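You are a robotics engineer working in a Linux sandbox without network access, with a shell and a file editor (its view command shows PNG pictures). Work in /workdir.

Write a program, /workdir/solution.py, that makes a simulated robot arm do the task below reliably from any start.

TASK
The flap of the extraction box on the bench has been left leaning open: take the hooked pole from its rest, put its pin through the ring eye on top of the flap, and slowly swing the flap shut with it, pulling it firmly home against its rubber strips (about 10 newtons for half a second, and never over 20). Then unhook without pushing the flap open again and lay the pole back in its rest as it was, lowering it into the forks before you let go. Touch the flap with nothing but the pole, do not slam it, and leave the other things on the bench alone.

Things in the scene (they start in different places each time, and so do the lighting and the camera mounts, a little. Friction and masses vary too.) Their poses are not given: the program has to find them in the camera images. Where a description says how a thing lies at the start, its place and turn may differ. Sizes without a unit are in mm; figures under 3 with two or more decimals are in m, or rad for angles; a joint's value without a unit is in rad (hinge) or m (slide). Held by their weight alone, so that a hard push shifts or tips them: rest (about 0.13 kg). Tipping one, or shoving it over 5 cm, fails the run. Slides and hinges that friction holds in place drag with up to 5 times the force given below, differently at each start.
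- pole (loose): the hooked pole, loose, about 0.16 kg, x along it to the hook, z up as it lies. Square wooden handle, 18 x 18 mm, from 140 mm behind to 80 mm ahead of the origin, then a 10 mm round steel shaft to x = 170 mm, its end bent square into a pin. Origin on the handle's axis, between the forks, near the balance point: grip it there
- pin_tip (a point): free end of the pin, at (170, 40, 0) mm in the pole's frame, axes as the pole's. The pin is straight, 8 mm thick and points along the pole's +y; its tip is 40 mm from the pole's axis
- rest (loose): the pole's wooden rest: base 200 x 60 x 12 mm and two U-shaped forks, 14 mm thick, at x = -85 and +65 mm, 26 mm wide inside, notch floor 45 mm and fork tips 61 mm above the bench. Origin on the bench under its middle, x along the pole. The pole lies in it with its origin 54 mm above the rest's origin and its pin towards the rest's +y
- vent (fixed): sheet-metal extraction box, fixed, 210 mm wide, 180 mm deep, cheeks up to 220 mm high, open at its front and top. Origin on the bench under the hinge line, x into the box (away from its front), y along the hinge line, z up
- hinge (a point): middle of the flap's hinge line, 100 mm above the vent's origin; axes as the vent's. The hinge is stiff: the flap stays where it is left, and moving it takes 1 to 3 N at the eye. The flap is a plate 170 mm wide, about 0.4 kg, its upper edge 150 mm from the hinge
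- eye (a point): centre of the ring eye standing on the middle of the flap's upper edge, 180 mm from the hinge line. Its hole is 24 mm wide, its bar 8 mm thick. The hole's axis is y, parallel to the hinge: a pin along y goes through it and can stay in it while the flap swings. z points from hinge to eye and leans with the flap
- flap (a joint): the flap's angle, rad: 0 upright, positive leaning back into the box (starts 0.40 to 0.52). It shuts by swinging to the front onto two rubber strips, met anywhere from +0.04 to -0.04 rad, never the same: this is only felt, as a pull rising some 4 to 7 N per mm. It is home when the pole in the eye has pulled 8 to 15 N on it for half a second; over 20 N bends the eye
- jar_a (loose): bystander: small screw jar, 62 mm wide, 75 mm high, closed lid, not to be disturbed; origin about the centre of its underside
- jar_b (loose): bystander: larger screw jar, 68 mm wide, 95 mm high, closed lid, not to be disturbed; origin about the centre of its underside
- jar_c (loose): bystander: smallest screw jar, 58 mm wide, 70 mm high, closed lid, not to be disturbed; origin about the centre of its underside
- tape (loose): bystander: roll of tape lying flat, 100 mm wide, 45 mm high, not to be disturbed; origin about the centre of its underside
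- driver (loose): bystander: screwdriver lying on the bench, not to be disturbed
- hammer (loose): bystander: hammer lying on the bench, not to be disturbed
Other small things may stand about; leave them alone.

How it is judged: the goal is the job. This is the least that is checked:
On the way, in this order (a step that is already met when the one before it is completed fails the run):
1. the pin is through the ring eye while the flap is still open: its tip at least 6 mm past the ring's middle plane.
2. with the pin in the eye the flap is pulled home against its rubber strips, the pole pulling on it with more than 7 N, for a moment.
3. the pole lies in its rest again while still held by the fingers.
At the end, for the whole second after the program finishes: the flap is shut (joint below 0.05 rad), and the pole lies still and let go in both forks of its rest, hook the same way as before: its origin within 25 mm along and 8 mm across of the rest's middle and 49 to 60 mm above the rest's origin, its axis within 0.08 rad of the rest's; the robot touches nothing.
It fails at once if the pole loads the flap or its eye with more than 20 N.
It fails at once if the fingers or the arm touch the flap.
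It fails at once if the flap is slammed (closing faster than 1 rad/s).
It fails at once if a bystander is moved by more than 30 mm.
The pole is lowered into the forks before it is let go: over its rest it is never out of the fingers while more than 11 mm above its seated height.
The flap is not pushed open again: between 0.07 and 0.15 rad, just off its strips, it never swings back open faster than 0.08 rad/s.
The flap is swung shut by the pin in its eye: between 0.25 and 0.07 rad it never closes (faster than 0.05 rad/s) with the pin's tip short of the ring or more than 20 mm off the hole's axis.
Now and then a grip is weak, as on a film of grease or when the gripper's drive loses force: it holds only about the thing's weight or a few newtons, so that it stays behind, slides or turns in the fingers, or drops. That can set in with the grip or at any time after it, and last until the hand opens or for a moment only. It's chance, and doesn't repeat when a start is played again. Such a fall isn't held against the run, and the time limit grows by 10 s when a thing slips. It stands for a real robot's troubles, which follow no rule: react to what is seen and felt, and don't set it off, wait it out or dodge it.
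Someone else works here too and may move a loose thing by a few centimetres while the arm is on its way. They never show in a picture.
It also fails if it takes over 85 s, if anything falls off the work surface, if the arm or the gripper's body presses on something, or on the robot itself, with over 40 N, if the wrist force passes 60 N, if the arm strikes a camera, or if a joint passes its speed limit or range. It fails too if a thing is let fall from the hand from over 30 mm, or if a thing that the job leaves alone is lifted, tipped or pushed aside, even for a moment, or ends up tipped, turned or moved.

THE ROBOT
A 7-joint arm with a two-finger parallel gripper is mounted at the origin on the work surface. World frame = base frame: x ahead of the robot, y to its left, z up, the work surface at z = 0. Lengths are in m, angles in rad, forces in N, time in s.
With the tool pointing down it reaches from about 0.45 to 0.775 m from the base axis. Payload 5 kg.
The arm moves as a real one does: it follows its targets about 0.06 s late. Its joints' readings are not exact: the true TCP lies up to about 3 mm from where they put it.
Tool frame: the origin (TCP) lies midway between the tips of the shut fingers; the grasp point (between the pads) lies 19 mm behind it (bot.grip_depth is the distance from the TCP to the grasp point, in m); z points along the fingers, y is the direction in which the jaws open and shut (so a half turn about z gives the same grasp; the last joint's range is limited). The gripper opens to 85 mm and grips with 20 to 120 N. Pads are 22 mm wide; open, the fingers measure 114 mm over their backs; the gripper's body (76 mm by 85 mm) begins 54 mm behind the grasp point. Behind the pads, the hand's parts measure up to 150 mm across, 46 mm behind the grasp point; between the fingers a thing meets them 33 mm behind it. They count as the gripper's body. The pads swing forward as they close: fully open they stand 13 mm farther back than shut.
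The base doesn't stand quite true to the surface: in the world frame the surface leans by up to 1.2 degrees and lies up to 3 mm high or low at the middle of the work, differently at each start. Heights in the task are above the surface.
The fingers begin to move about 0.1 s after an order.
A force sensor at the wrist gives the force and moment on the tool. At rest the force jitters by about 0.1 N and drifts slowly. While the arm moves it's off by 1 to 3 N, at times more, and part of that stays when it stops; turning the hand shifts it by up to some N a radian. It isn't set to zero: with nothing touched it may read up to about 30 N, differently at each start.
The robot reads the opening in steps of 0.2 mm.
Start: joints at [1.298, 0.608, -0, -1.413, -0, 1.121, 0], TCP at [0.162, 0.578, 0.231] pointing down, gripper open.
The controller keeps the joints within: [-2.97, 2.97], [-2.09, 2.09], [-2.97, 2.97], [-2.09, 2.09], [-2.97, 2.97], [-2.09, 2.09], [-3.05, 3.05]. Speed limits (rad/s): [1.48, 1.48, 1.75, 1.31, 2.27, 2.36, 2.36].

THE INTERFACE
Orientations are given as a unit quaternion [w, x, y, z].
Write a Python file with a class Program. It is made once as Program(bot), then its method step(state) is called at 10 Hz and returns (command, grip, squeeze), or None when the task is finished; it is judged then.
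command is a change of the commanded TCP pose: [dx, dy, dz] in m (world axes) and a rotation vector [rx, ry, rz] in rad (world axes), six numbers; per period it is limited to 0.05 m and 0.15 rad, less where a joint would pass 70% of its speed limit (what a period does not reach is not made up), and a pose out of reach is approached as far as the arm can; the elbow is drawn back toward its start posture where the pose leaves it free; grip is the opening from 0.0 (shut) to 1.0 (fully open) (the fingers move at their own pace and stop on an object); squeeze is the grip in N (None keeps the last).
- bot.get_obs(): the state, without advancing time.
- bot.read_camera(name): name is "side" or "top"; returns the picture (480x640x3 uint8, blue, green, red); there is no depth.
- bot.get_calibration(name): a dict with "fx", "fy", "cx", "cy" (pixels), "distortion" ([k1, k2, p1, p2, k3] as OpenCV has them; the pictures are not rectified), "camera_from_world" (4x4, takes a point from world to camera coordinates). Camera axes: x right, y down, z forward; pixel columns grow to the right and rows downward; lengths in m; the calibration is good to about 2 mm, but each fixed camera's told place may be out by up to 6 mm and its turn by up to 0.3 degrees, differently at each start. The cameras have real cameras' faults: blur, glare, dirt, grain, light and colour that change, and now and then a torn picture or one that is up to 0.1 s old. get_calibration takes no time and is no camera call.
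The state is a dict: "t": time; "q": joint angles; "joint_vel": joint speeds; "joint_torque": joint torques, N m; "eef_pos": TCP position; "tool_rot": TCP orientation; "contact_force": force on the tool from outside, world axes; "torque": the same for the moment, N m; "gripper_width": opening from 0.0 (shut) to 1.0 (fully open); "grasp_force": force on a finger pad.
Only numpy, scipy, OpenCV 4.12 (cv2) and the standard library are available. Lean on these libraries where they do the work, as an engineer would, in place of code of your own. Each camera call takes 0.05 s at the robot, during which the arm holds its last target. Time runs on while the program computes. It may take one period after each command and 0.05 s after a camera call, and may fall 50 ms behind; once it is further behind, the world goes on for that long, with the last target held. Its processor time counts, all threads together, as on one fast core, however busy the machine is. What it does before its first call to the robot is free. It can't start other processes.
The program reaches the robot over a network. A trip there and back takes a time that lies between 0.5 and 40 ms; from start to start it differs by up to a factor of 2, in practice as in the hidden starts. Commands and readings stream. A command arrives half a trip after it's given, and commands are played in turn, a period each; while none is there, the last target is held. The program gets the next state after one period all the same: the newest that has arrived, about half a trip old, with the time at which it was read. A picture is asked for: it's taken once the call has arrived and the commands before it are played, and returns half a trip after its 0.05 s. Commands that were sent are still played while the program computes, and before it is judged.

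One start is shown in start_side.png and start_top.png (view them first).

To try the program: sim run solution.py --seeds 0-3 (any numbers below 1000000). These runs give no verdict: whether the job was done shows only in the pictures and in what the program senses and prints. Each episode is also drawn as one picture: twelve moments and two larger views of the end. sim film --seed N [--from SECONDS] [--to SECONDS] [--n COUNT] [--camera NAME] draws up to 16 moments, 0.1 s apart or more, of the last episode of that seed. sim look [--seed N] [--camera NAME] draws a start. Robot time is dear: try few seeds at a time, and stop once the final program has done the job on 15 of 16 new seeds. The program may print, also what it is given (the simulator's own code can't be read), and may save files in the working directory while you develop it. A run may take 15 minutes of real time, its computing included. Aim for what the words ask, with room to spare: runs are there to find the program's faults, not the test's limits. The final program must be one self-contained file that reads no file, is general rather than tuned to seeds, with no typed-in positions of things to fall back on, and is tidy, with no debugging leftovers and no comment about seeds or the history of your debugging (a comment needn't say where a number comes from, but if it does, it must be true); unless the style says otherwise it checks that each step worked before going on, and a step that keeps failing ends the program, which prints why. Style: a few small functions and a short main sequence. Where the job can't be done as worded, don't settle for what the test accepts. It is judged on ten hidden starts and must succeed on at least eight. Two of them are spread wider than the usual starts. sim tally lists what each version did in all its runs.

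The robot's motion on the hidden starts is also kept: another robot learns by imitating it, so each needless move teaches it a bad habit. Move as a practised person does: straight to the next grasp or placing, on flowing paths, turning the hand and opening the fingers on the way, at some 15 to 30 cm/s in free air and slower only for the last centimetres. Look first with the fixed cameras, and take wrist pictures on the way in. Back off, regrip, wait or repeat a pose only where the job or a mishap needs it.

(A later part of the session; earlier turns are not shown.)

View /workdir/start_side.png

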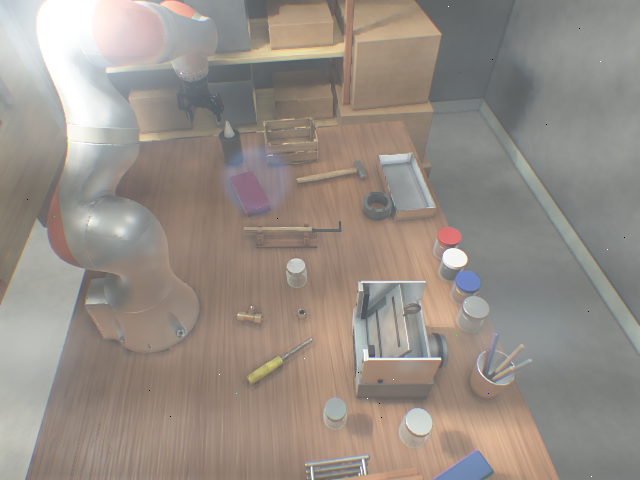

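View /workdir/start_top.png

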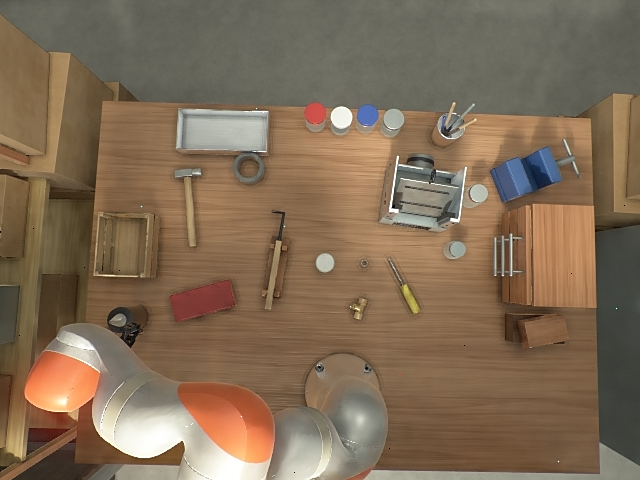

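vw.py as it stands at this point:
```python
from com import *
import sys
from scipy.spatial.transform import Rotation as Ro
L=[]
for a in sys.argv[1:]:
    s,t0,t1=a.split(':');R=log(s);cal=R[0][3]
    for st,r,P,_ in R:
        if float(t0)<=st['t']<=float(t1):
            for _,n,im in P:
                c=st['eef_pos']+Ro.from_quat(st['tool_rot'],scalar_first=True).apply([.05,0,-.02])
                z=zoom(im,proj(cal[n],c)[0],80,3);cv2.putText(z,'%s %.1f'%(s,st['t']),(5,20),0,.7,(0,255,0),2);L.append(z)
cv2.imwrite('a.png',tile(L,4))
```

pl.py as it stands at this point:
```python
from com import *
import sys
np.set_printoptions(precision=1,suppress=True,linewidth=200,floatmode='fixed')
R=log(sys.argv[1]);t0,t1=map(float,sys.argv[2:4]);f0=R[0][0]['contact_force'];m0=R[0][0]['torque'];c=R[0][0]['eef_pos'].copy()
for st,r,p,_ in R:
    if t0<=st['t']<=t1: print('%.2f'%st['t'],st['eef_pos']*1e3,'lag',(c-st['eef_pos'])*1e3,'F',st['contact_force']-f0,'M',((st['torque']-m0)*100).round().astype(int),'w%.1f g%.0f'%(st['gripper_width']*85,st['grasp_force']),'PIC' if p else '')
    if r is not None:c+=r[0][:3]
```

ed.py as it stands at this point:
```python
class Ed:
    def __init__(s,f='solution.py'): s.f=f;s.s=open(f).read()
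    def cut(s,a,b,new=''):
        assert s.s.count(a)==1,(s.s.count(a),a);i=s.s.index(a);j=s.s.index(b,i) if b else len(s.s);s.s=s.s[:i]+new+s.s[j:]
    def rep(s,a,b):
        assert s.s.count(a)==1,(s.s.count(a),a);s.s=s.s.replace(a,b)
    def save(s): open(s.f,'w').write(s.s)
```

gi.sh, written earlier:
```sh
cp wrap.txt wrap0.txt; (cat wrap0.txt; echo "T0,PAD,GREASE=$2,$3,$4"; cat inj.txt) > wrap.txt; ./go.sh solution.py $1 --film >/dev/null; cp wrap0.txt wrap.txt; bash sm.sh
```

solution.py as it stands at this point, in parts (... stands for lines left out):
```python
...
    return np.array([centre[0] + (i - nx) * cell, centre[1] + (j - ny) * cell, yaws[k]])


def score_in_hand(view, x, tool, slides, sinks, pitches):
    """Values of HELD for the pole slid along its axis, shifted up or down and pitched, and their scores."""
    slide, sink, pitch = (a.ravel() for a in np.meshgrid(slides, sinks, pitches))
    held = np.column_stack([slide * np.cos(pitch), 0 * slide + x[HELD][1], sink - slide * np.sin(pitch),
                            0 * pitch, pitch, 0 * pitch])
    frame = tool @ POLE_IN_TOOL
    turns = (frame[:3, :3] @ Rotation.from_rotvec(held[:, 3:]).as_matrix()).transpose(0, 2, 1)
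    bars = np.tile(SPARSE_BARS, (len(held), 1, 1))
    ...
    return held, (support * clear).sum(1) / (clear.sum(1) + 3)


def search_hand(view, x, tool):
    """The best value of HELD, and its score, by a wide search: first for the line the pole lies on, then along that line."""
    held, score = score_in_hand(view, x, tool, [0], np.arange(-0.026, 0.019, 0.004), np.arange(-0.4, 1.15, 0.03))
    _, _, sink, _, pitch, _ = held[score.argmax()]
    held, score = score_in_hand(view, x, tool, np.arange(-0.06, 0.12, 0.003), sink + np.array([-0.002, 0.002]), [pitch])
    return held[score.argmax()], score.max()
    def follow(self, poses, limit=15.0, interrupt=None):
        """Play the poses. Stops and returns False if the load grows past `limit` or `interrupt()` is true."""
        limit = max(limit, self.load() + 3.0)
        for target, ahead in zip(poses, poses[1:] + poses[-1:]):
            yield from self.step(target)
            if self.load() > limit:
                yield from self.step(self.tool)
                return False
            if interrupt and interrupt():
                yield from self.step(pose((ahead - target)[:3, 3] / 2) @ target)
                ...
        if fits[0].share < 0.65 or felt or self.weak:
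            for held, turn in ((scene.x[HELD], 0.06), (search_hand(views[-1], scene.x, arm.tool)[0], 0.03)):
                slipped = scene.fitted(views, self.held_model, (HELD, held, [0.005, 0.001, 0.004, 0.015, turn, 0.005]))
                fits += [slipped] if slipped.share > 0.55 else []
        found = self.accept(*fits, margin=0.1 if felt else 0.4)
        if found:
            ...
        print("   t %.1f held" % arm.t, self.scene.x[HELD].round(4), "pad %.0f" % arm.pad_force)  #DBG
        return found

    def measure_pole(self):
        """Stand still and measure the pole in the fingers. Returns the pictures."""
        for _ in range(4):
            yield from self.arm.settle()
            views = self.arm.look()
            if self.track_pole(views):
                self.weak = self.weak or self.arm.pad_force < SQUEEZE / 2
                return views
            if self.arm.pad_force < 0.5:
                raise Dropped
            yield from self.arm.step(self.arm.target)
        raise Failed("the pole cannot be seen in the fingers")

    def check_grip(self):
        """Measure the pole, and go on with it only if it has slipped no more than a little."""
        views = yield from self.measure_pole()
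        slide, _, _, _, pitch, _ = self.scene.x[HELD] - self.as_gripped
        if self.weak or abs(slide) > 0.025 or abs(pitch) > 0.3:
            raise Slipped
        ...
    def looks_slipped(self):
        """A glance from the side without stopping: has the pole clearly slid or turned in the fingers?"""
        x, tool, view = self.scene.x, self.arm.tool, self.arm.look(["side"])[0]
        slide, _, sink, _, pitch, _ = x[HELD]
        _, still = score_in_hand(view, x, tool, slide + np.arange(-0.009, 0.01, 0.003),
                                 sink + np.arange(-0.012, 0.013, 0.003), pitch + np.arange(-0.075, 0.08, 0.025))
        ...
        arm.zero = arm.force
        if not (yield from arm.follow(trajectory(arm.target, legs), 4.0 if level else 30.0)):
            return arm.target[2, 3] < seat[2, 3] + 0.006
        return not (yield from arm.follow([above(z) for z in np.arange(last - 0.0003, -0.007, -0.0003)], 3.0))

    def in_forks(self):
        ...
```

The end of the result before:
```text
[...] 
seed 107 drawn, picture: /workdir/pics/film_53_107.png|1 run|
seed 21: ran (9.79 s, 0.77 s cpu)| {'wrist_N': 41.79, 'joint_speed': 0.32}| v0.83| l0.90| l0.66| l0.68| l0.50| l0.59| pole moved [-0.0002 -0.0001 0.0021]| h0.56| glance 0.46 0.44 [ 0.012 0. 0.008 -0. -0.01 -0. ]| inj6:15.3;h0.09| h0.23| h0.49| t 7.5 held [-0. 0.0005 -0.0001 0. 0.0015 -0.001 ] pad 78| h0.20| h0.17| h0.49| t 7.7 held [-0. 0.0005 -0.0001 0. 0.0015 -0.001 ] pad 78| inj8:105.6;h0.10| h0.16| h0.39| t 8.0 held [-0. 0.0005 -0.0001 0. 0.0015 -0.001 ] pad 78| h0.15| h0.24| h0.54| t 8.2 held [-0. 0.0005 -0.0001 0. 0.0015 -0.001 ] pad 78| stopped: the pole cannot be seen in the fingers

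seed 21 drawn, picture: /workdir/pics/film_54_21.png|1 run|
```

```bash
cd /workdir; python3 vw.py 104:11:11.2 104:15:15.5 21:4.5:7.6 103:34:34.4 103:40:40.5 ; python3 pl.py 21 4.5 8.4 | cut -c1-120
```

View /workdir/a.png

```text
4.55 [490.3 204.5  33.8] lag [0.1 0.1 0.1] F [ 0.1  0.0 -0.2] M [-2  1 15] w46.7 g0 
4.65 [490.4 204.5  33.9] lag [0.0 0.0 0.1] F [0.0 0.2 0.3] M [-2  0 15] w37.2 g0 
4.75 [490.4 204.5  33.9] lag [-0.0  0.0  0.0] F [0.2 0.4 0.4] M [ 0 -3 17] w22.4 g0 
4.85 [490.5 204.5  34.1] lag [-0.1 -0.0 -0.2] F [-0.8 -0.7  8.2] M [-19  25  11] w16.7 g78 PIC
5.10 [490.3 204.6  35.1] lag [ 0.1 -0.0  2.7] F [ 0.5  0.5 -1.9] M [-4  6 15] w16.7 g78 
5.20 [490.2 204.5  40.2] lag [0.2 0.1 6.3] F [ 0.3 -0.2 -2.8] M [-5  5 15] w16.7 g78 
5.30 [490.3 204.5  49.4] lag [0.1 0.0 7.3] F [ 0.4 -0.5 -2.4] M [-4  1 16] w17.6 g78 
5.40 [490.3 204.5  60.6] lag [0.1 0.0 9.8] F [-0.3  0.8 -0.8] M [-5  3 15] w17.6 g78 PIC
5.58 [490.0 204.5  75.8] lag [ 0.4  0.0 13.1] F [-1.2  0.7 -4.9] M [-5  8 14] w17.6 g78 
5.67 [490.2 204.5  96.0] lag [ 0.2  0.0 18.0] F [ 0.6  1.0 -2.0] M [-5  2 14] w17.7 g78 
5.78 [490.4 204.6 121.9] lag [ 0.0 -0.0 19.7] F [ 2.7 -1.0 -2.8] M [-4  2 16] w17.7 g78 
5.88 [490.5 204.6 149.5] lag [-0.1 -0.1 19.6] F [ 1.0 -0.8 -1.7] M [-2  4 15] w17.7 g78 
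5.97 [490.5 204.6 177.1] lag [-0.1 -0.1 19.6] F [-1.0 -0.5 -1.9] M [-3  3 16] w17.7 g78 
6.08 [490.5 204.6 203.7] lag [-0.2 -0.1 17.0] F [-0.9  0.5 -0.3] M [-2  3 16] w17.9 g78 
6.17 [490.5 204.1 226.8] lag [-0.3 -1.2 14.7] F [-1.3  1.6 -1.2] M [-2  2 16] w17.9 g78 
6.28 [490.0 201.5 247.4] lag [-0.6 -3.7 14.1] F [-0.6  0.3 -1.1] M [ 1  0 17] w17.9 g78 
6.38 [489.1 195.1 266.5] lag [-1.1 -7.0 12.1] F [ 0.2  1.6 -1.8] M [ 1  1 17] w17.9 g78 
6.47 [487.5 184.1 282.1] lag [ -1.6 -10.1   8.4] F [ 1.0  0.7 -0.5] M [ 3  0 18] w17.9 g78 
6.58 [485.3 169.3 292.3] lag [ -1.9 -11.7   4.3] F [ 1.0  1.8 -0.8] M [-1 -1 19] w17.9 g78 
6.67 [482.9 152.6 297.2] lag [ -2.0 -12.2   1.3] F [-0.2 -0.1 -0.2] M [-1  3 20] w17.9 g78 
6.78 [480.2 134.4 298.6] lag [ -2.3 -15.0  -0.0] F [-2.6  9.3 -2.5] M [284  42  88] w17.9 g78 
6.88 [477.0 115.0 298.8] lag [ -2.5 -18.2  -0.2] F [ 5.6 23.7  4.0] M [678 -99 206] w18.4 g78 
6.97 [474.9 105.4 299.2] lag [ 2.2  9.6 -0.4] F [-12.8  34.4  11.5] M [1205  235  420] w18.7 g78 
7.08 [477.3 116.5 299.2] lag [-0.3 -1.5 -0.4] F [ 3.2 18.8  1.3] M [ 525 -106  160] w18.5 g78 
7.17 [477.5 116.6 299.1] lag [-0.5 -1.6 -0.3] F [ 3.3 18.4  3.0] M [ 566 -108  176] w18.5 g78 
7.28 [477.5 116.5 299.1] lag [-0.5 -1.5 -0.3] F [ 3.1 18.4  3.9] M [ 574 -106  177] w18.5 g78 
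7.38 [477.5 116.5 299.2] lag [-0.5 -1.5 -0.4] F [ 3.0 18.3  4.0] M [ 575 -109  178] w18.5 g78 
7.47 [477.5 116.5 299.2] lag [-0.5 -1.5 -0.4] F [ 2.8 17.8  4.2] M [ 561 -105  174] w18.7 g78 PIC
7.72 [477.5 116.5 299.2] lag [-0.5 -1.5 -0.4] F [ 2.8 17.7  4.6] M [ 558 -102  175] w18.7 g78 PIC
7.97 [477.5 116.5 299.1] lag [-0.5 -1.5 -0.4] F [ 2.7 17.7  4.2] M [ 555 -101  172] w18.7 g78 PIC
8.22 [477.5 116.5 299.1] lag [-0.5 -1.5 -0.4] F [ 2.8 17.7  4.1] M [ 549 -103  171] w18.8 g78 PIC
```

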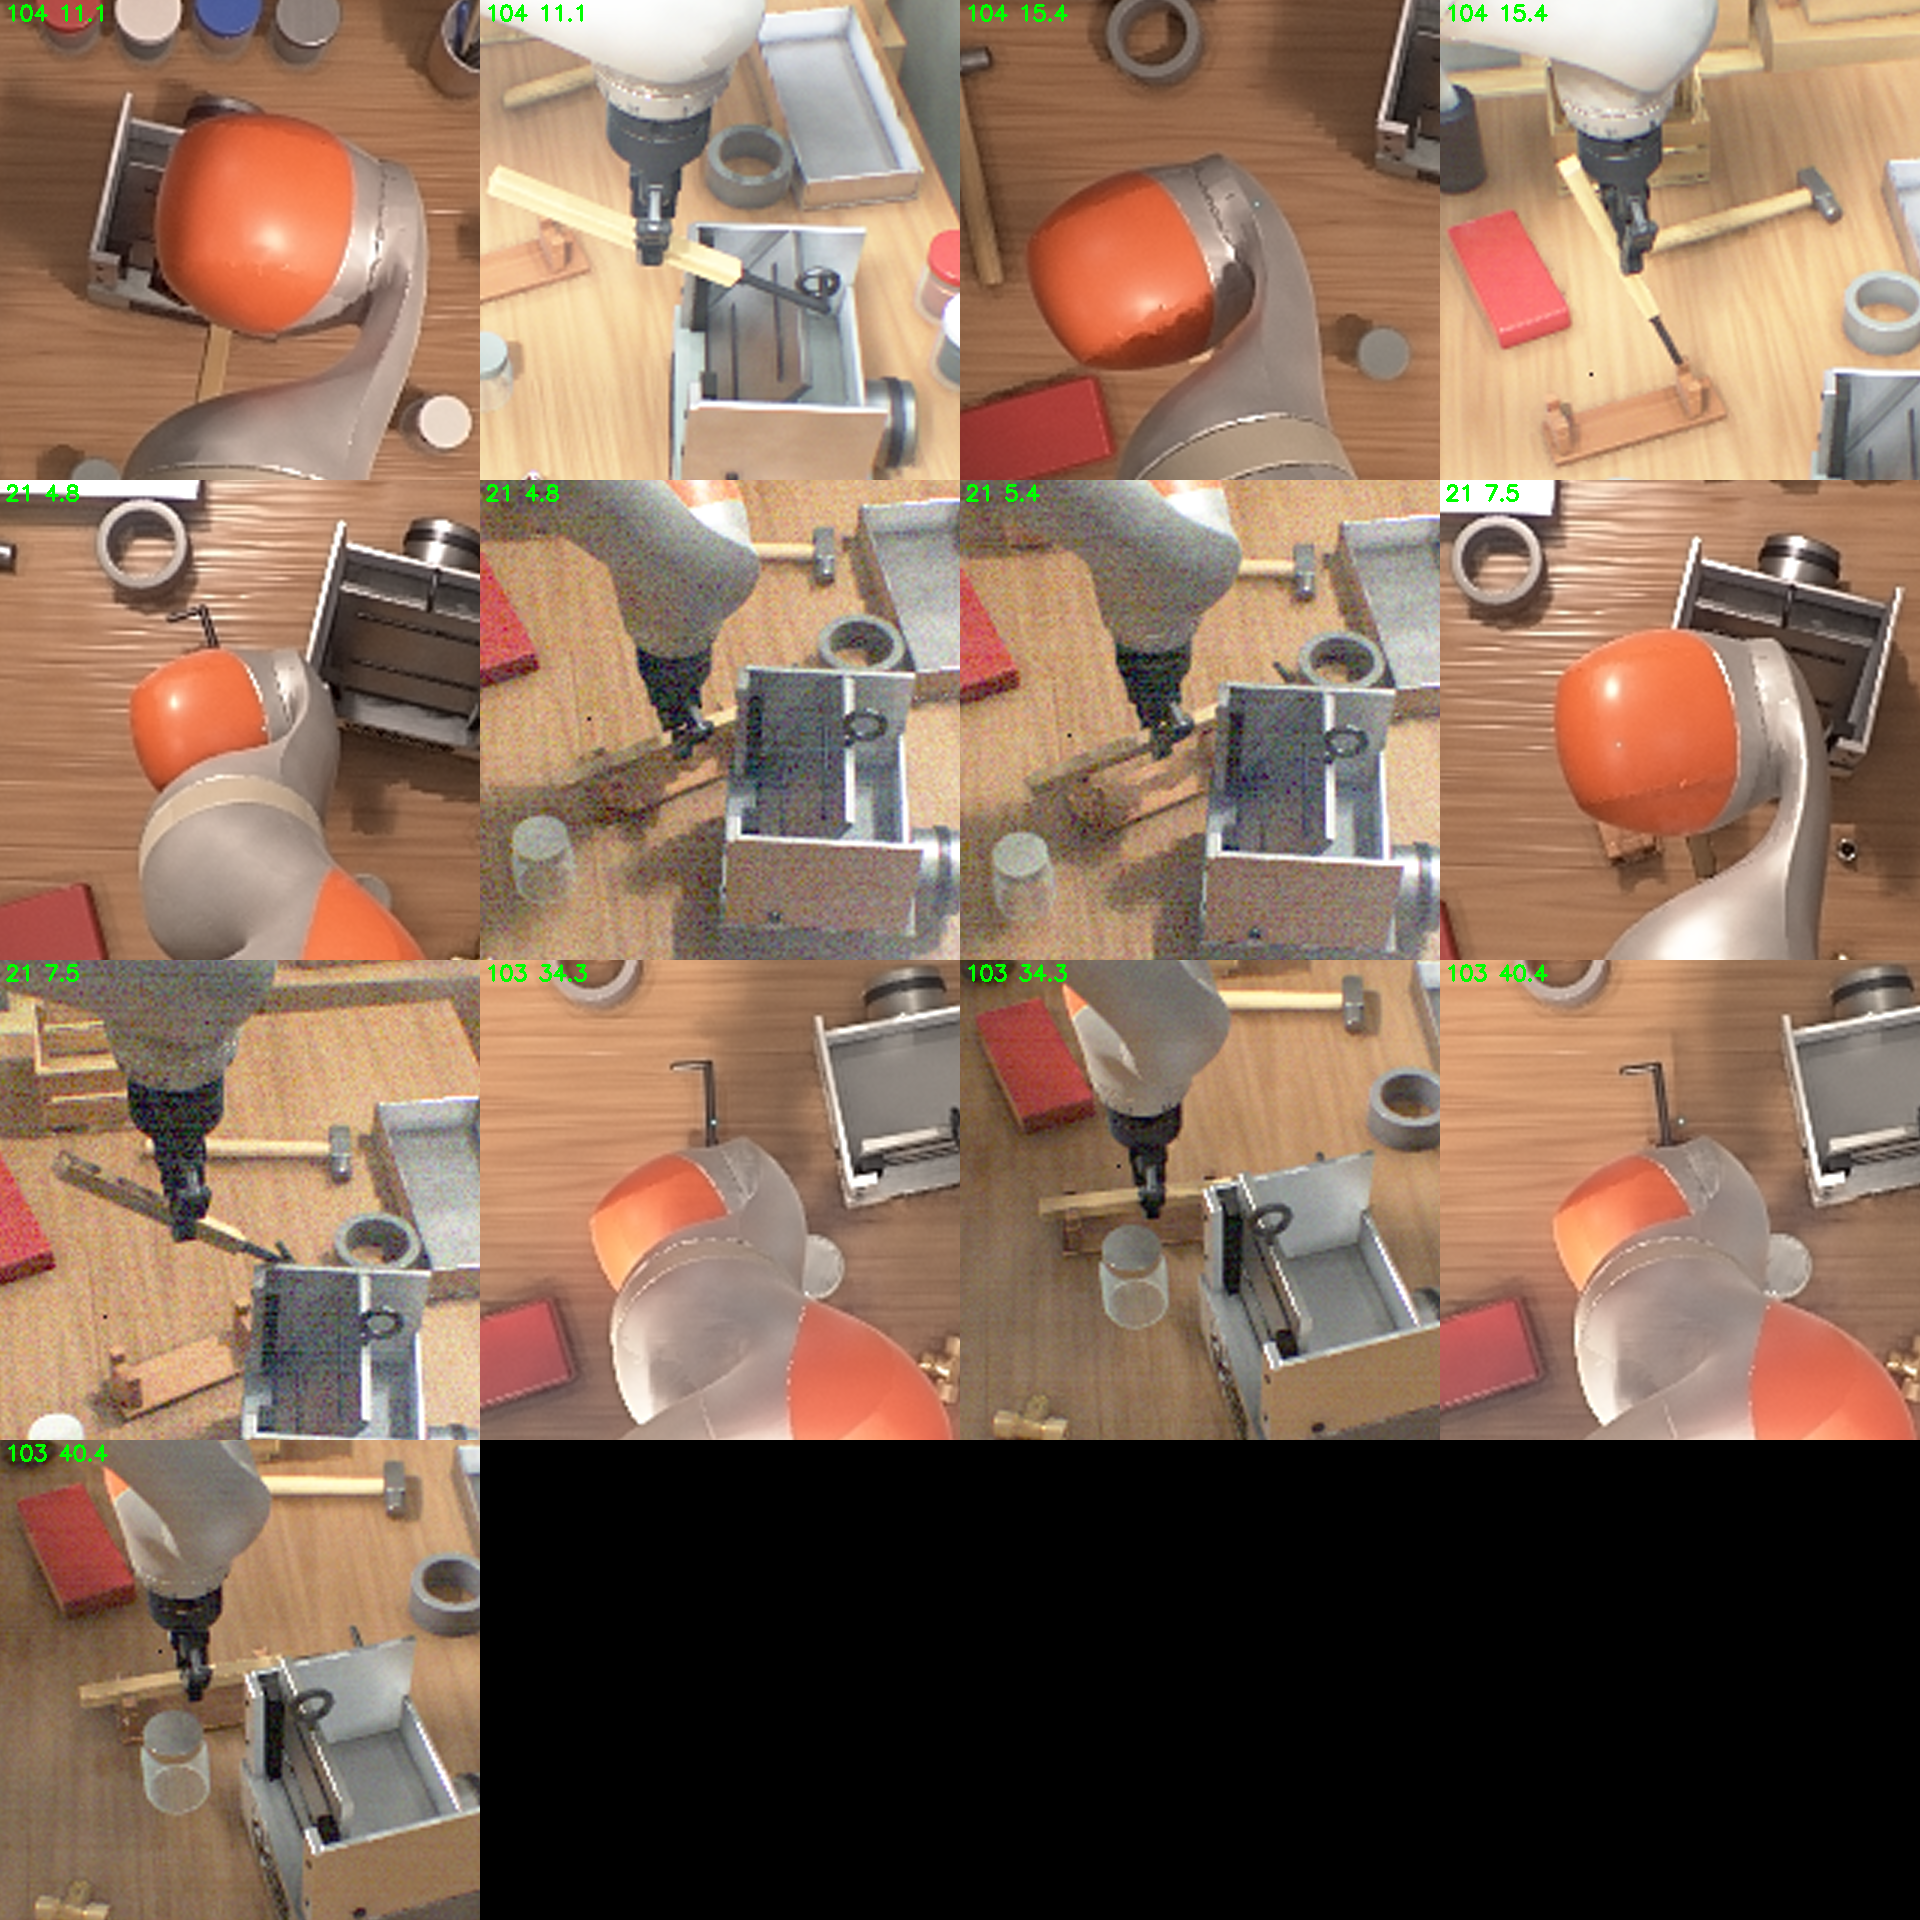

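```bash
cd /workdir; python3 - <<'E'
from ed import Ed
e=Ed()
e.cut('def score_in_hand','    frame = tool @ POLE_IN_TOOL','''def score_in_hand(view, x, tool, slides, sinks, pitches):
    """Scores for the held pole slid along its axis, shifted across it and pitched, with these as values of HELD."""
    slide, sink, pitch = (a.ravel() for a in np.meshgrid(slides, sinks, pitches))
    cos, sin, zero = np.cos(pitch), np.sin(pitch), 0 * pitch
    held = np.column_stack([slide * cos + sink * sin, zero + x[HELD][1], sink * cos - slide * sin, zero, pitch, zero])
''')
e.rep('def search_hand','''def slip_of(held):
    """The slide, sink and pitch that a value of HELD stands for."""
    slide, _, sink = apply(pose(turn=(0, -held[4], 0)), held[:3])
    return np.array([slide, sink, held[4]])


def search_hand''')
e.rep('''np.arange(-0.026, 0.019, 0.004), np.arange(-0.4, 1.15, 0.03))
    _, _, sink, _, pitch, _ = held[score.argmax()]''','''np.arange(-0.024, 0.017, 0.004), np.arange(-0.4, 1.35, 0.03))
    _, sink, pitch = slip_of(held[score.argmax()])''')
e.rep('slide, _, sink, _, pitch, _ = x[HELD]','slide, sink, pitch = slip_of(x[HELD])')
e.rep('slide, _, _, _, pitch, _ = self.scene.x[HELD] - self.as_gripped','slide, _, pitch = slip_of(self.scene.x[HELD]) - slip_of(self.as_gripped)')
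e.rep('''        for target, ahead in zip(poses, poses[1:] + poses[-1:]):
            yield from self.step(target)
            if self.load() > limit:
                yield from self.step(self.tool)
''','''        played = [self.target] * 3
        for target, ahead in zip(poses, poses[1:] + poses[-1:]):
            yield from self.step(target)
            played.append(target)
            if self.load() > limit:
                knock = np.linalg.norm((target - played[-2])[:3, 3]) > 0.008
                for back in (played[-3], played[-4]) if knock else (self.tool,):
                    yield from self.step(back)
''')
e.rep('''        return not (yield from arm.follow([above(z) for z in np.arange(last - 0.0003, -0.007, -0.0003)], 3.0))''','''        deepest = -0.002 if self.weak else -0.007       # a weak grip slides on without a force to feel
        unloaded = yield from arm.follow([above(z) for z in np.arange(last - 0.0003, deepest, -0.0003)], 3.0)
        return self.weak or not unloaded''')
e.cut('    def measure_pole','    def check_grip','''    def measure_pole(self):
        """Stand still and measure the pole in the fingers. Returns the pictures."""
        arm = self.arm
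        self.weak = self.weak or arm.pad_force < SQUEEZE / 2
        for _ in range(4):
            yield from arm.settle()
            views = arm.look()
            if self.track_pole(views):
                return views
            if arm.pad_force < 0.5:
                raise Dropped
            yield from arm.step(arm.target)
        raise Failed("the pole cannot be seen in the fingers")

''')
e.rep('''        self.weak = self.weak or arm.pad_force < SQUEEZE / 2
        for _''','''        for _''')
e.rep('''            if self.track_pole(views):
                return views''','''            if self.track_pole(views):
                self.weak = self.weak or arm.pad_force < SQUEEZE / 2
                return views''')
e.rep('''fits += [slipped] if slipped.share > 0.55 else []''','''fits += [slipped] if slipped.share > 0.5 else []''')
e.save()
E
bash gi.sh 104 4.5 2.5 0;  bash gi.sh 21 0.0 2.0 0;bash gi.sh 108 4.2 3 1; sed -n '/^class Arm/,$p' solution.py
```

```text
seed 104: ran (44.98 s, 0.82 s cpu)| {'wrist_N': 13.83, 'joint_speed': 0.4}| v0.92| l0.95| l0.94| l0.94| pole moved [-0.0002 0.0001 -0.0019]| h0.96| glance 0.86 0.86 [-0.003 0.001 0.006 0. 0.02 0. ]| h0.78| t 7.9 held [-0.0001 0.0005 -0.0001 -0.0001 0.004 -0.0035] pad 78| v0.90| correction [-0.0002 0. 0.0004] 0.477| h0.79| h0.67| h0.67| t 9.4 held [ 0.0002 0.0005 -0.0003 -0.0001 0.0064 -0.0036] pad 14| the pole slipped in the fingers| inj10:14.2;h0.18| h0.23| h0.89| t 11.7 held [-3.400e-03 7.000e-04 -9.500e-03 3.800e-03 8.754e-01 9.000e-04] pad 3| inj12:2.6;inj14:2.6;h0.13| h0.31| h0.87| t 15.7 held [-5.6000e-03 9.0000e-04 -1.4700e-02 3.5000e-03 1.2438e+00 6.0000e-04] pad 3| moved [ 0.0003 -0.0003 0.0025]| inj16:2.5;inj18:1.1;inj20:2.3;inj22:2.5;inj24:2.7; seated at -0.0020 load 7.8| l0.95| l0.95| pole moved [ 0.0009 -0.0007 -0.0015]| h0.96| glance 0.86 0.84 [-0. 0. 0.006 -0. -0.01 -0. ]| h0.48| h0.97| h0.98| t 27.9 held [-0.0007 -0.0001 -0.0016 -0.0001 0.0825 -0.0002] pad 82| h0.77| t 29.2 held [-0.0004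 -0.0002 -0.0016 -0.0002 0.0819 -0.0006] pad 82| v0.91| correction [-0.0045 0.0009 0.0023] 0.478| glance 0.68 0.65 [-0. -0. -0.002 0. 0.11 0. ]| glance 0.80 0.76 [-0. -0. -0.002 0. 0.11 0. ]| drag 6.0| moved [-0.0029 -0.0007 -0. ]| home at -0.016 pull 10.4 t 37.4| h0.98| t 41.1 held [-0.001 -0.0002 -0.0016 -0.0004 0.0826 -0.0015] pad 82| moved [-0.0001 -0. 0.0021]| seated at 0.0008 load 12.7| v0.80| l0.94| l0.94| end [ 0.0008 0.0003 0. -0.0028 0.0077]| done: flap pulled home with 10.4 N, pole back in its rest

seed 104 drawn, picture: /workdir/pics/film_55_104.png|1 run|
seed 21: ran (28.08 s, 0.99 s cpu)| {'wrist_N': 11.51, 'joint_speed': 0.32}| v0.83| l0.90| l0.68| l0.67| l0.68| l0.71| pole moved [-0.0003 0.0001 0.0011]| h0.50| h0.68| h0.69| h0.25| t 5.4 held [-0.0021 0.0007 0.0002 0. 0.0015 -0.0019] pad 15| the pole slipped in the fingers| h0.60| h0.61| h0.28| t 5.4 held [-0.0011 0.0007 0.0003 0. 0.0042 -0.0029] pad 15| inj5:15.3; seated at 0.0002 load 2.5| l0.68| l0.57| l0.55| l0.56| pole moved [ 0.0006 -0.0001 -0.0001]| h0.55| h0.38| h0.69| h0.40| t 8.6 held [-0.0003 -0.0001 -0.0037 -0. -0.0067 -0.0012] pad 6| the pole slipped in the fingers| seated at 0.0036 load 0.2| l0.70| l0.59| l0.55| l0.57| pole moved [ 0.0001 0.0005 -0.0008]| h0.48| glance 0.42 0.49 [-0.007 0. 0.057 0. 1.34 0. ]| h0.68| t 10.7 held [ 0.0005 0.0003 0. -0. 0.0031 -0.0016] pad 78| h0.67| t 13.4 held [-0.0002 0.0003 0.0002 -0.0004 0.0158 -0.0057] pad 78| v0.81| correction [ 0.0007 -0.0003 0.0001] 0.506| glance 0.50 0.46 [0. 0. 0.002 0. 0.05 0. ]| glance 0.65 0.67 [0. 0. 0.002 0. 0.02 0. ]| drag 6.0| moved [ 0.0004 0.0001 -0.001 ]| home at 0.004 pull 10.2 t 20.8| h0.61| h0.68| h0.34| t 24.3 held [-0. 0.0004 0.0002 -0.0004 0.0157 -0.0055] pad 78| moved [ 0.0006 -0.0007 0.0141]| seated at 0.0011 load 4.0| v0.80| l0.70| l0.69| l0.68| l0.73| end [-0.0003 0.0007 0. 0.0006 0.0007]| done: flap pulled home with 10.2 N, pole back in its rest

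seed 21 drawn, picture: /workdir/pics/film_56_21.png|1 run|
seed 108: stopped at 49.88 s: the force at the wrist passed 60 N (49.88 s, 2.2 s cpu)| {'wrist_N': 65.05, 'joint_speed': 0.5}| v0.91| l0.94| l0.89| l0.90| pole moved [-0.0006 0. -0.0009]| h0.90| glance 0.80 0.81 [-0. 0. 0.006 -0. -0.01 -0. ]| h0.68| t 8.6 held [ 0.0015 -0.0005 -0.0002 -0.0001 0.0027 -0.0028] pad 78| v0.89| correction [-0.0006 0.001 0.0003] 0.458| inj9:16.0; glance 0.70 0.69 [-0. -0.001 -0.002 0. 0.08 0. ]| inj11:3.4; glance 0.75 0.72 [ 0.003 -0.001 0.002 0. 0.05 0. ]| drag 6.2| inj13:3.3;inj15:3.7;inj17:3.1;h0.68| t 19.0 held [ 0.0013 -0.0014 -0.0004 -0. 0.0055 -0.0055] pad 78| drag 6.2| h0.66| t 19.3 held [ 0.0021 -0.0014 -0.0001 -0.0001 0.0101 -0.0077] pad 78| the pole slipped in the fingers| inj20:0.0;the pole fell out of the fingers| l0.30| l0.29| l0.31| moved [ 0.0008 0. -0. ]| l0.21| l0.29| l0.27| l0.81| l0.80| l0.80| found [ 0.411 -0.127 -0.557 0.009 -0. ]| p0.03| p0.52| p0.06| p0.57| l0.76| l0.77| l0.76| l0.78| pole moved [-0.0004 0.0001 -0.0006]| h0.71| glance 0.76 0.75 [-0.005 -0. -0.017 0. 0.14 0. ]| h0.67| h0.87| h0.86| t 33.5 held [-0.0052 -0.0006 -0.0233 0.0009 0.038 -0.009 ] pad 75| h0.82| t 35.9 held [-0.0074 -0.0015 -0.0222 0.0006 0.0246 -0.0117] pad 75| v0.83| correction [ 0.0155 0.0007 -0.0008] 0.005| drag 0.0| h0.83| t 39.8 held [-0.0084 -0.0015 -0.0219 0.0005 0.0243 -0.0117] pad 75| drag 0.0| h0.83| t 40.1 held [-0.0079 -0.0016 -0.0219 0.0005 0.0239 -0.0123] pad 75| the pole slipped in the fingers| h0.92| h0.92| h0.91| t 42.2 held [-0.0083 -0.0015 -0.0215 0.0005 0.0183 -0.0121] pad 75| h0.84| h0.84| h0.83| t 46.9 held [-0.008 -0.0018 -0.021 0.0005 0.0191 -0.0128] pad 75| moved [-0.0004 -0.0012 -0.0028]

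seed 108 drawn, picture: /workdir/pics/film_57_108.png|1 run|
class Arm:
    """The robot's latest readings, what it has been told, and its basic moves."""

    def __init__(self, bot):
        self.bot = bot
        self.calibration = {name: bot.get_calibration(name) for name in CAMERA}
        self.sense(bot.get_obs())
        self.home = self.target = self.tool
        self.zero = self.force          # the reading with nothing touched
        self.opening = 1.0
        self.steady_grip = None         # the pad force while the pole last sat still; None with an empty hand

    def sense(self, state):
        self.joints, self.force = state["q"], np.array(state["contact_force"])
        self.tool = pose(state["eef_pos"], Rotation.from_quat(state["tool_rot"], scalar_first=True).as_rotvec())
        self.width, self.pad_force = 0.085 * state["gripper_width"], state["grasp_force"]
        self.t = state["t"]  #DBG

    def order(self, target):
        change = np.r_[target[:3, 3] - self.target[:3, 3], turn_of(target @ np.linalg.inv(self.target))]
        self.target = target
        return change, self.opening, SQUEEZE

    def load(self):
        return np.linalg.norm(self.force - self.zero)

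    def grip_changed(self):
        """The pad force shifts when the pole moves between the pads or the drive weakens."""
        return abs(self.pad_force - self.steady_grip) > 2.5

    def look(self, names=CAMERA):
        q1, q2 = self.joints[:2]
        elbow = SHOULDER + 0.42 * np.array([np.sin(q2) * np.cos(q1), np.sin(q2) * np.sin(q1), np.cos(q2)])
        hand = [[*apply(self.tool, (0, 0, -back)), radius]
                for back, radius in ((0.015, 0.02), (0.05, 0.035), (0.10, 0.05), (0.16, 0.055), (0.23, 0.07))]
        forearm = [[*centre, 0.085] for centre in np.linspace(apply(self.tool, WRIST), elbow, 7)]
        balls = np.array(hand + forearm)
        return [View(name, self.calibration[name], self.bot.read_camera(name), balls) for name in names]

    def step(self, target):
        yield target
        if self.steady_grip is not None and self.width < 0.008:
            raise Dropped

    def follow(self, poses, limit=15.0, interrupt=None):
        """Play the poses. Stops and returns False if the load grows past `limit` or `interrupt()` is true."""
        limit = max(limit, self.load() + 3.0)
        played = [self.target] * 3
        for target, ahead in zip(poses, poses[1:] + poses[-1:]):
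            yield from self.step(target)
            played.append(target)
            if self.load() > limit:
                knock = np.linalg.norm((target - played[-2])[:3, 3]) > 0.008
                for back in (played[-3], played[-4]) if knock else (self.tool,):
                    yield from self.step(back)
                return False
            if interrupt and interrupt():
                yield from self.step(pose((ahead - target)[:3, 3] / 2) @ target)
                return False
        return True

    def move(self, *legs):
        if not (yield from self.follow(trajectory(self.target, legs))):
            raise Failed("the hand or the pole ran into something")
        if np.abs(self.tool - self.target)[:3, :3].max() > 0.15 or np.abs(self.tool - self.target)[:3, 3].max() > 0.03:
            raise Failed("the arm cannot reach the pose needed")

    def settle(self):
        """Let the arm arrive, and take over where it stands if it falls short of its target."""
        for _ in range(5):
            if np.linalg.norm(self.tool[:3, 3] - self.target[:3, 3]) < 0.001:
                return
            yield from self.step(self.target)
        self.target = self.tool

    def fingers(self, opening):
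        """Open or close the fingers, and wait until they are nearly open, press firmly or have stopped."""
        self.opening, self.steady_grip = opening, None
        for waited in range(12):
            width = self.width
            yield self.target
            done = self.width > 0.085 * opening - 0.01 if opening else self.pad_force > 0.9 * SQUEEZE
            if done or (waited > 2 and abs(self.width - width) < 0.0005):
                return


# ------------------------------------------------------------------------------------- the job

class Job:
    def __init__(self, arm):
        self.arm, self.scene = arm, Scene()
        self.shut = self.hooked = self.weak = False
        self.angle = self.lean = 0.0        # the pin's place on the eye's arc, and the pole's pitch there
        self.patches = self.as_gripped = self.home_pull = None

    def run(self):
        self.survey()
        for _ in range(4):
            try:
                yield from self.pick_up()
                if not self.shut:
                    yield from self.shut_flap()
                yield from self.lay_down()
                if self.shut and (yield from self.leave()):
                    print(f"done: flap pulled home with {self.home_pull:.1f} N, pole back in its rest")
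                    return
            except Dropped:
                print("the pole fell out of the fingers")
                yield from self.find_dropped_pole()
        raise Failed("the pole kept slipping or would not lie in its rest")

    # .................................................................................. looking

    def accept(self, likely, *others, margin=0.25, need=0.4):
        """Take the likely fit, or another that is clearly better, if it found the share `need` of its lines."""
        best = max([likely, *others], key=lambda scene: scene.found * scene.share * (1 + margin * (scene is likely)))
        if best.share >= need:
            self.scene = best
        return best.share >= need

    def survey(self):
        """Find the box and the pole, and note how the rest looks, before the arm gets in the way."""
        bars = np.vstack([RIM_BARS, placed(pose((0, 0, HINGE_Z), (0, 0.46, 0)), SLOT_BARS)])
        self.scene.reset(FLAP, 0.46, [0.04])
        for _ in range(3):
            views = self.arm.look()
            place = search_bench(views, self.scene.x, bars, (0.60, 0), (0.20, 0.40), np.arange(-0.7, 0.71, 0.05))
            if (self.accept(self.scene.fitted(views, vent_model, (VENT, place, [0.006, 0.006, 0.03])), need=0.55)
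                    and self.accept(self.pole_fits(views, (0.50, 0.15, 0, SEAT_Z), (0.20, 0.35), 0.7)[0], need=0.55)):
                self.scene.derive(REST, lambda x: x[LYING][:3], [0.0002] * 3)
                self.patches = {view.name: RestPatch(view, self.scene.x) for view in views}
                return
        raise Failed("the box or the pole was not found in the pictures")

    def pole_fits(self, views, near, reach, turn):
        """Fits of the loose pole around `near` (x, y, yaw, height): lying true, or propped up at one end."""
        scene, height = self.scene, near[3]
        bars = placed(pose((0, 0, height)), POLE_FROM_ABOVE)
        place = search_bench(views, scene.x, bars, near, reach, near[2] + np.arange(-turn, turn + 0.01, 0.04))

        def fit(rise, pitch, slack):
            start = LYING, [*place, height + rise, pitch], [0.006, 0.006, 0.03, slack, 8 * slack]
            return scene.fitted(views, lying_model, start)

        true = fit(0, 0, 0.0003)
        return [true] + [fit(0.008, pitch, 0.006) for pitch in (-0.1, 0.1) if true.share < 0.75 or height < 0.04]

    def rolled_over(self, views):
        """Does the loose pole's pin show more clearly pointing some other way than to its left?"""
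        def pin_found(roll):
            def pin_model(x):
                return placed(lying_pose(x) @ pose(turn=(roll, 0, 0)), PIN_BARS)
            return self.scene.fitted(views, pin_model).found

        return max(pin_found(roll) for roll in (-np.pi / 2, np.pi / 2, np.pi)) > pin_found(0) + 1

    def refind_pole(self, views, need=0.5):
        """Look whether the loose pole still lies where it is thought to, and find it if not."""
        self.scene.loosen(LYING, [0.001, 0.001, 0.005, 0, 0])
        unmoved = self.scene.fitted(views, lying_model)
        moved = self.pole_fits(views, self.scene.x[LYING], (0.08, 0.08), 0.4)
        return self.accept(unmoved, *(fit for fit in moved if fit.share > 0.6), need=need)

    def find_rest(self, view):
        place = self.patches[view.name].find(view, self.scene.x)
        if place is not None:
            self.scene.x[REST] = place

    def held_model(self, x):
        return placed(self.arm.tool @ held_pose(x), HELD_BARS)

    def track_pole(self, views):
        """Measure the pole in the fingers, wherever it may have slipped to."""
        arm, scene = self.arm, self.scene
        scene.loosen(HELD, [0.0015, 0.0007, 0.0007, 0.003, 0.008, 0.003])
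        fits, felt = [scene.fitted(views, self.held_model)], arm.grip_changed()
        if fits[0].share < 0.65 or felt or self.weak:
            for held, turn in ((scene.x[HELD], 0.06), (search_hand(views[-1], scene.x, arm.tool)[0], 0.03)):
                slipped = scene.fitted(views, self.held_model, (HELD, held, [0.005, 0.001, 0.004, 0.015, turn, 0.005]))
                fits += [slipped] if slipped.share > 0.5 else []
        found = self.accept(*fits, margin=0.1 if felt else 0.4)
        if found:
            arm.steady_grip = arm.pad_force
        print("   t %.1f held" % arm.t, self.scene.x[HELD].round(4), "pad %.0f" % arm.pad_force)  #DBG
        return found

    def measure_pole(self):
        """Stand still and measure the pole in the fingers. Returns the pictures."""
        arm = self.arm
        for _ in range(4):
            yield from arm.settle()
            views = arm.look()
            if self.track_pole(views):
                self.weak = self.weak or arm.pad_force < SQUEEZE / 2
                return views
            if arm.pad_force < 0.5:
                raise Dropped
            yield from arm.step(arm.target)
        raise Failed("the pole cannot be seen in the fingers")

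    def check_grip(self):
        """Measure the pole, and go on with it only if it has slipped no more than a little."""
        views = yield from self.measure_pole()
        slide, _, pitch = slip_of(self.scene.x[HELD]) - slip_of(self.as_gripped)
        if self.weak or abs(slide) > 0.025 or abs(pitch) > 0.3:
            raise Slipped
        return views

    def looks_slipped(self):
        """A glance from the side without stopping: has the pole clearly slid or turned in the fingers?"""
< truncated lines 220-289 >
...ene.x[LYING][3] < 0.04:
            legs = [(raised(grasp, 0.008), 0.1), (grasp, 0.008)]
        if np.linalg.norm((grasp - arm.target)[:2, 3]) > 0.006 and arm.target[2, 3] > grasp[2, 3] + 0.03:
            legs.insert(0, (raised(grasp, 0.045), 0.15))
        arm.zero = arm.force
        yield from arm.follow(trajectory(arm.target, legs), 6.0)
        if arm.target[2, 3] > grasp[2, 3] + 0.008:
            return False
        yield from arm.fingers(0.0)
        if not 0.013 < arm.width < 0.021:
            return False
        self.note_grip()
        return True

    def note_grip(self):
        """The fingers centre and square the pole; along it and in height it stays as it lay."""
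        arm = self.arm

        def as_it_lay(x):
            T = np.linalg.inv(arm.tool @ POLE_IN_TOOL) @ lying_pose(x)
            return np.r_[T[:3, 3], turn_of(T)] * (1, 0, 1, 0, 1, 0)

        self.scene.derive(HELD, as_it_lay, [0.001, 0.0015, 0.0003, 0.015, 0.002, 0.005])
        self.accept(self.scene.fitted(arm.look(), self.held_model), need=0.55)
        self.as_gripped, arm.steady_grip = self.scene.x[HELD].copy(), arm.pad_force

    # ........................................................................ shutting the flap

    def pin_at(self, angle, depth, lean):
        """Tool pose with the pin on the eye's arc at `angle`, its tip `depth` past the ring's middle plane."""
        x = self.scene.x
        tip = flap_pose(x, angle) @ pose((0, depth, EYE_R), (0, lean - angle, 0))
        return tip @ pose(-PIN_TIP) @ np.linalg.inv(held_pose(x))

    def lean_for(self, angle):
        return reachable_lean(lambda lean: self.pin_at(angle, 0, lean))

    def shut_flap(self):
        """Hook, swing, pull home and unhook. If the pole slips, back out so that it can be gripped anew."""
        try:
            yield from self.carry_to_eye()
            yield from self.hook()
            yield from self.swing()
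        except Slipped:
            print("the pole slipped in the fingers")
            self.weak = True
        if self.hooked:
            yield from self.unhook()

    def carry_to_eye(self):
        """Lift the pole out, carry it over the ring and lower the pin beside it."""
        arm, clear = self.arm, self.arm.target[2, 3] + 0.02
        glanced = False

        def slipping():
            nonlocal glanced
            if not glanced and arm.tool[2, 3] > clear:
                glanced = True
                return self.looks_slipped()
            return arm.grip_changed()

        if arm.pad_force < SQUEEZE / 2:
            raise Slipped
        for _ in range(4):
            angle = self.scene.x[FLAP][0]
            start, beside = arm.target, self.pin_at(angle, PIN_OUT, self.lean_for(angle))
            over = raised(beside, 0.06)
            legs = [(at_height(start, clear + 0.025), 0.09), (at_height(start, over[2, 3]), FAST), (over, FAST), (beside, 0.12)]
            if np.linalg.norm((beside - start)[:2, 3]) < 0.02:
                legs = legs[-1:]
            elif glanced:
                legs = legs[1:]
            if (yield from arm.follow(trajectory(start, legs), 12.0, slipping)):
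                return
            yield from self.check_grip()
        raise Slipped

    def hook(self):
        """Measure pin and ring together, then slide the pin through."""
        arm = self.arm
        for _ in range(4):
            views = yield from self.check_grip()
            self.accept(self.scene.fitted(views, vent_model), need=0.45)
            self.angle, arm.zero = self.scene.x[FLAP][0], arm.force
            self.lean = self.lean_for(self.angle)
            beside, near, through = (self.pin_at(self.angle, depth, self.lean) for depth in (PIN_OUT, -0.009, PIN_IN))
            print("   correction", (beside - arm.target)[:3, 3].round(4), self.angle.round(3))  #DBG
            if np.abs(beside - arm.target)[:3, 3].max() > 0.008:
                yield from arm.move((beside, 0.08))
            self.hooked = yield from arm.follow(trajectory(arm.target, [(near, 0.05), (through, 0.04)]), 4.5)
            if self.hooked:
                return
            yield from arm.move((beside, 0.05))
            self.scene.loosen(FLAP, [0.02])
            self.scene.loosen(HELD, [0.002, 0.002, 0.002, 0.01, 0.01, 0.005])
        raise Failed("the pin would not go through the eye")

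    def pull(self):
        """The pole's pull on the eye (N) in the flap's closing direction."""
        if self.arm.load() > 17.5:
            raise Failed("the flap will not move without overloading its eye")
        return (self.arm.force - self.arm.zero) @ flap_pose(self.scene.x, self.angle + PIN_PLAY / EYE_R)[:3, 0]

    def measured_angle(self):
        """The pin's place on the eye's arc, from where the pole was last seen in the fingers."""
        x = self.scene.x
        ahead, _, up = apply(np.linalg.inv(flap_pose(x, 0)) @ self.arm.target @ held_pose(x), PIN_TIP)
        return np.arctan2(ahead, up)

    def swing(self):
        """Swing the flap shut and pull it home, taking up a small slip once."""
        pulls = []
        for retry in (True, False):
            if (yield from self.draw(pulls)) and (yield from self.pull_home(np.median(pulls[-10:]) if pulls else 0)):
                self.shut = True
                return
            yield from self.check_grip()
            if retry:
                self.angle = self.measured_angle()
                yield from self.arm.move((self.pin_at(self.angle, PIN_IN, self.lean), 0.02))
        raise Slipped

    def draw(self, pulls):
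        """Draw the eye along its arc to just short of the strips, noting the pulls. False if the pole slips."""
        arm, end = self.arm, STRIPS + (0.005 - PIN_PLAY) / EYE_R
        speed, final_lean = 0.0, self.lean_for(-0.1)
        if self.angle <= end:
            return True
        while self.angle > end:
            speed = min(speed + 0.006, 0.022, 0.003 + 0.3 * (self.angle - end))
            self.lean += (final_lean - self.lean) * speed / max(self.angle - end, 0.1)
            self.angle -= speed
            yield from arm.step(self.pin_at(self.angle, PIN_IN, self.lean))
            pulls.append(self.pull())
            if self.angle < end + 0.06 and pulls[-1] > np.median(pulls[-10:]) + 2.5 and len(pulls) > 10:
                return True     # the strips have come early
            if arm.grip_changed() or (len(pulls) == 10 and self.looks_slipped()):
                return False
        return not self.looks_slipped()

    def pull_home(self, drag):
        """Creep on until the strips push back, and hold the pull there. False if they never do."""
        arm, goal, held = self.arm, max(10.5, drag + 2.5), 0
        print("   drag %.1f" % drag)  #DBG
        while held < 6:
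            pull = self.pull()
            on_strips = pull > drag + 1.2
            held = held + 1 if on_strips and abs(pull - goal) < 1.3 else 0
            self.angle -= ((goal - pull) * 0.00005 if on_strips else max((goal - drag) * 0.00009, 0.0003)) / EYE_R
            if self.angle < -STRIPS - (PIN_PLAY + 0.007) / EYE_R or arm.pad_force < SQUEEZE / 2:
                return False
            if held == 3:
                self.find_rest(arm.look(["top"])[0])
            yield from arm.step(self.pin_at(self.angle, PIN_IN, self.lean))
        self.home_pull = pull
        print("   home at %.3f pull %.1f t %.1f" % (self.angle + PIN_PLAY / EYE_R, pull, arm.t))  #DBG
        return True

    def unhook(self):
        """Ease the pin back to the middle of the hole and draw it out sideways."""
        arm, angle = self.arm, self.measured_angle() + PIN_PLAY / EYE_R
        self.scene.reset(FLAP, angle, [0.03])
        axes = flap_pose(self.scene.x, angle)[:3, :3]
        legs = [(pose(axes @ (0.007, 0, 0)) @ arm.target, 0.03)]
        if self.weak:
            yield from arm.move(*legs)
            yield from self.let_hang(axes[:, 1])
            legs = [(arm.target, 0.03)]
        yield from arm.move(*legs, (pose(axes @ (0, PIN_OUT - PIN_IN - 0.004, 0)) @ legs[0][0], 0.08))
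        self.hooked = False

    def let_hang(self, axis):
        """Raise the hand around the pin, so that a weakly held pole does not swing down once it is unhooked."""
        arm, x = self.arm, self.scene.x
        start = arm.target
        spoke = apply(start, POLE_IN_TOOL[:3, 3]) - apply(start @ held_pose(x), (PIN_TIP[0], 0, 0))
        turns = np.linspace(0, min(0.9 - x[HELD][4], 1.15 - self.lean), 8)[1:]
        arc = [(pose(apply(pose(turn=turn * axis), spoke) - spoke) @ start, 0.1) for turn in turns]
        yield from arm.follow(trajectory(start, arc), 3.0)     # stops early if the grip is firm again
        yield from self.measure_pole()

    # ..................................................................... laying the pole back

    def gripped_at(self):
        return apply(np.linalg.inv(held_pose(self.scene.x)), POLE_IN_TOOL[:3, 3])[0]

    def seat_pose(self):
        """Tool pose that lays the pole in its seat, and the droop that is left for the forks to level out."""
        x = self.scene.x
        held, pitch, gripped_at = held_pose(x), x[HELD][4], self.gripped_at()
        between_forks = np.clip(gripped_at, -0.05, 0.03)
        forced = pitch - np.clip(pitch, -0.3, 0.3) if abs(pitch) < 0.45 else pitch

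        def tool_at(droop):
            pivot = on_bench(x, x[REST], SEAT_Z) @ pose((between_forks, 0, 0), (0, forced + droop, 0))
            return pivot @ pose((-gripped_at, 0, 0)) @ np.linalg.inv(held)

        droop = reachable_lean(tool_at)
        return tool_at(droop), forced + droop

    def hang(self, tool):
        """How far the hook is below the tool."""
        return tool[2, 3] - apply(tool @ held_pose(self.scene.x), PIN_TIP)[2]

    def carry_to_rest(self):
        """Lift the hook clear of the ring, carry the pole back, and hold and measure it above the forks."""
        arm = self.arm
        for _ in range(5):
            start, (seat, droop) = arm.target, self.seat_pose()
            hover = raised(seat, max(0.03 + 0.085 * abs(np.tan(min(droop, 0.8))), self.hang(seat) + 0.045))
            if np.linalg.norm((seat - start)[:2, 3]) > 0.08:
                sag = 0.16 if self.weak else -1     # as far as the hook may yet sink
                legs = [(at_height(start, max(start[2, 3], 0.345 + max(self.hang(start), sag))), 0.2),
                        (at_height(seat, 0.33 + max(self.hang(seat), sag)), FAST),
                        (at_height(hover, max(hover[2, 3], 0.08 + sag)), FAST)]
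            elif self.weak and start[2, 3] < hover[2, 3] and np.linalg.norm((seat - start)[:2, 3]) < 0.02:
                legs = []       # hardly lifted: it can go straight back
            else:
                legs = [(at_height(start, max(start[2, 3], seat[2, 3] + 0.03)), 0.1), (hover, 0.15)]
            arrived = yield from arm.follow(trajectory(start, legs), 12.0, None if self.weak else arm.grip_changed)
            views = yield from self.measure_pole()
            if arrived:
                self.find_rest(views[1])
                return
        raise Failed("the pole could not be carried back to its rest")

    def lower(self, aside):
        """Lower the pole into the forks until they carry it. False if it meets something on the way."""
        arm, (seat, droop) = self.arm, self.seat_pose()
        axes = on_bench(self.scene.x, self.scene.x[REST])[:3, :3]

        def above(height, ahead=0.0):
            return pose(axes @ (ahead, aside, height)) @ seat

        level = abs(droop) < 0.03
        last = 0.0015 if level else 0.004
        height = arm.target[2, 3] - seat[2, 3]
        way = [(0.020, 0, 0.08), (0.010, 0, 0.035)]
        if droop > 0.45:    # set the hook on the bench and let the pole turn about it
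            length = PIN_TIP[0] - self.gripped_at()
            ahead, touch = length * (1 - np.cos(droop)), length * np.sin(droop) - 0.049
            way = [(height - 0.004, ahead, 0.15), (touch + 0.015, ahead, 0.1), (touch, ahead, 0.04), (0.025, 0.012, 0.04)]
        elif np.linalg.norm((above(0) - arm.target)[:2, 3]) > 0.003 and height > 0.025:
            way.insert(0, (height - 0.004, 0, 0.1))
        legs = [(above(z, ahead), speed) for z, ahead, speed in way if z < height] + [(above(last), 0.035)]
        arm.zero = arm.force
        if not (yield from arm.follow(trajectory(arm.target, legs), 4.0 if level else 30.0)):
            return arm.target[2, 3] < seat[2, 3] + 0.006
        deepest = -0.002 if self.weak else -0.007       # a weak grip slides on without a force to feel
        unloaded = yield from arm.follow([above(z) for z in np.arange(last - 0.0003, deepest, -0.0003)], 3.0)
        return self.weak or not unloaded

    def in_forks(self):
        x = self.scene.x
        pole = np.linalg.inv(on_bench(x, x[REST], SEAT_Z)) @ self.arm.tool @ held_pose(x)
        return np.abs(pole[1:3, 3]).max() < 0.004 and np.linalg.norm(turn_of(pole)) < 0.06

    def lay_down(self):
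        """Put the pole into its forks, feeling a little to either side if need be, and let go."""
        for aside in (0, 0.004, -0.004, 0.008, -0.008):
            if self.weak and self.in_forks():
                break
            yield from self.carry_to_rest()
            if (yield from self.lower(aside)):
                break
        else:
            raise Failed("the pole would not go into its forks")
        print("   seated at %.4f load %.1f" % ((self.arm.target - self.seat_pose()[0])[2, 3], self.arm.load()))  #DBG
        yield from self.arm.fingers(OPEN)
        self.scene.derive(LYING, lambda x: np.r_[x[REST], SEAT_Z, 0], [0.002, 0.002, 0.015, 0.0003, 0.002])

    def leave(self):
        """Take the hand away. True if the pole is then seen to lie in its seat and the flap to be shut."""
        yield from self.arm.move((raised(self.arm.target, 0.06), 0.2))
        views = self.arm.look()
        if self.accept(self.scene.fitted(views, vent_model), need=0.6):
            self.shut = self.scene.x[FLAP][0] < 0.1
        if not (self.refind_pole(views) or self.refind_pole(self.arm.look(), need=0.3)):
            raise Failed("the pole cannot be seen in its rest")
        x = self.scene.x
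        along, across, up = apply(np.linalg.inv(on_bench(x, x[REST], SEAT_Z)), lying_pose(x)[:3, 3])
        print("   end", np.round([along, across, up, x[LYING][2] - x[REST][2], x[FLAP][0]], 4))  #DBG
        return self.shut and abs(along) < 0.012 and abs(across) < 0.008 and up < 0.005 and abs(x[LYING][2] - x[REST][2]) < 0.07


class Program:
    def __init__(self, bot):
        self.arm = Arm(bot)
        self.steps = Job(self.arm).run()

    def step(self, state):
        self.arm.sense(state)
        try:
            return self.arm.order(next(self.steps))
        except StopIteration:
            return None
        except Failed as reason:
            print("stopped:", reason)
            return None
```

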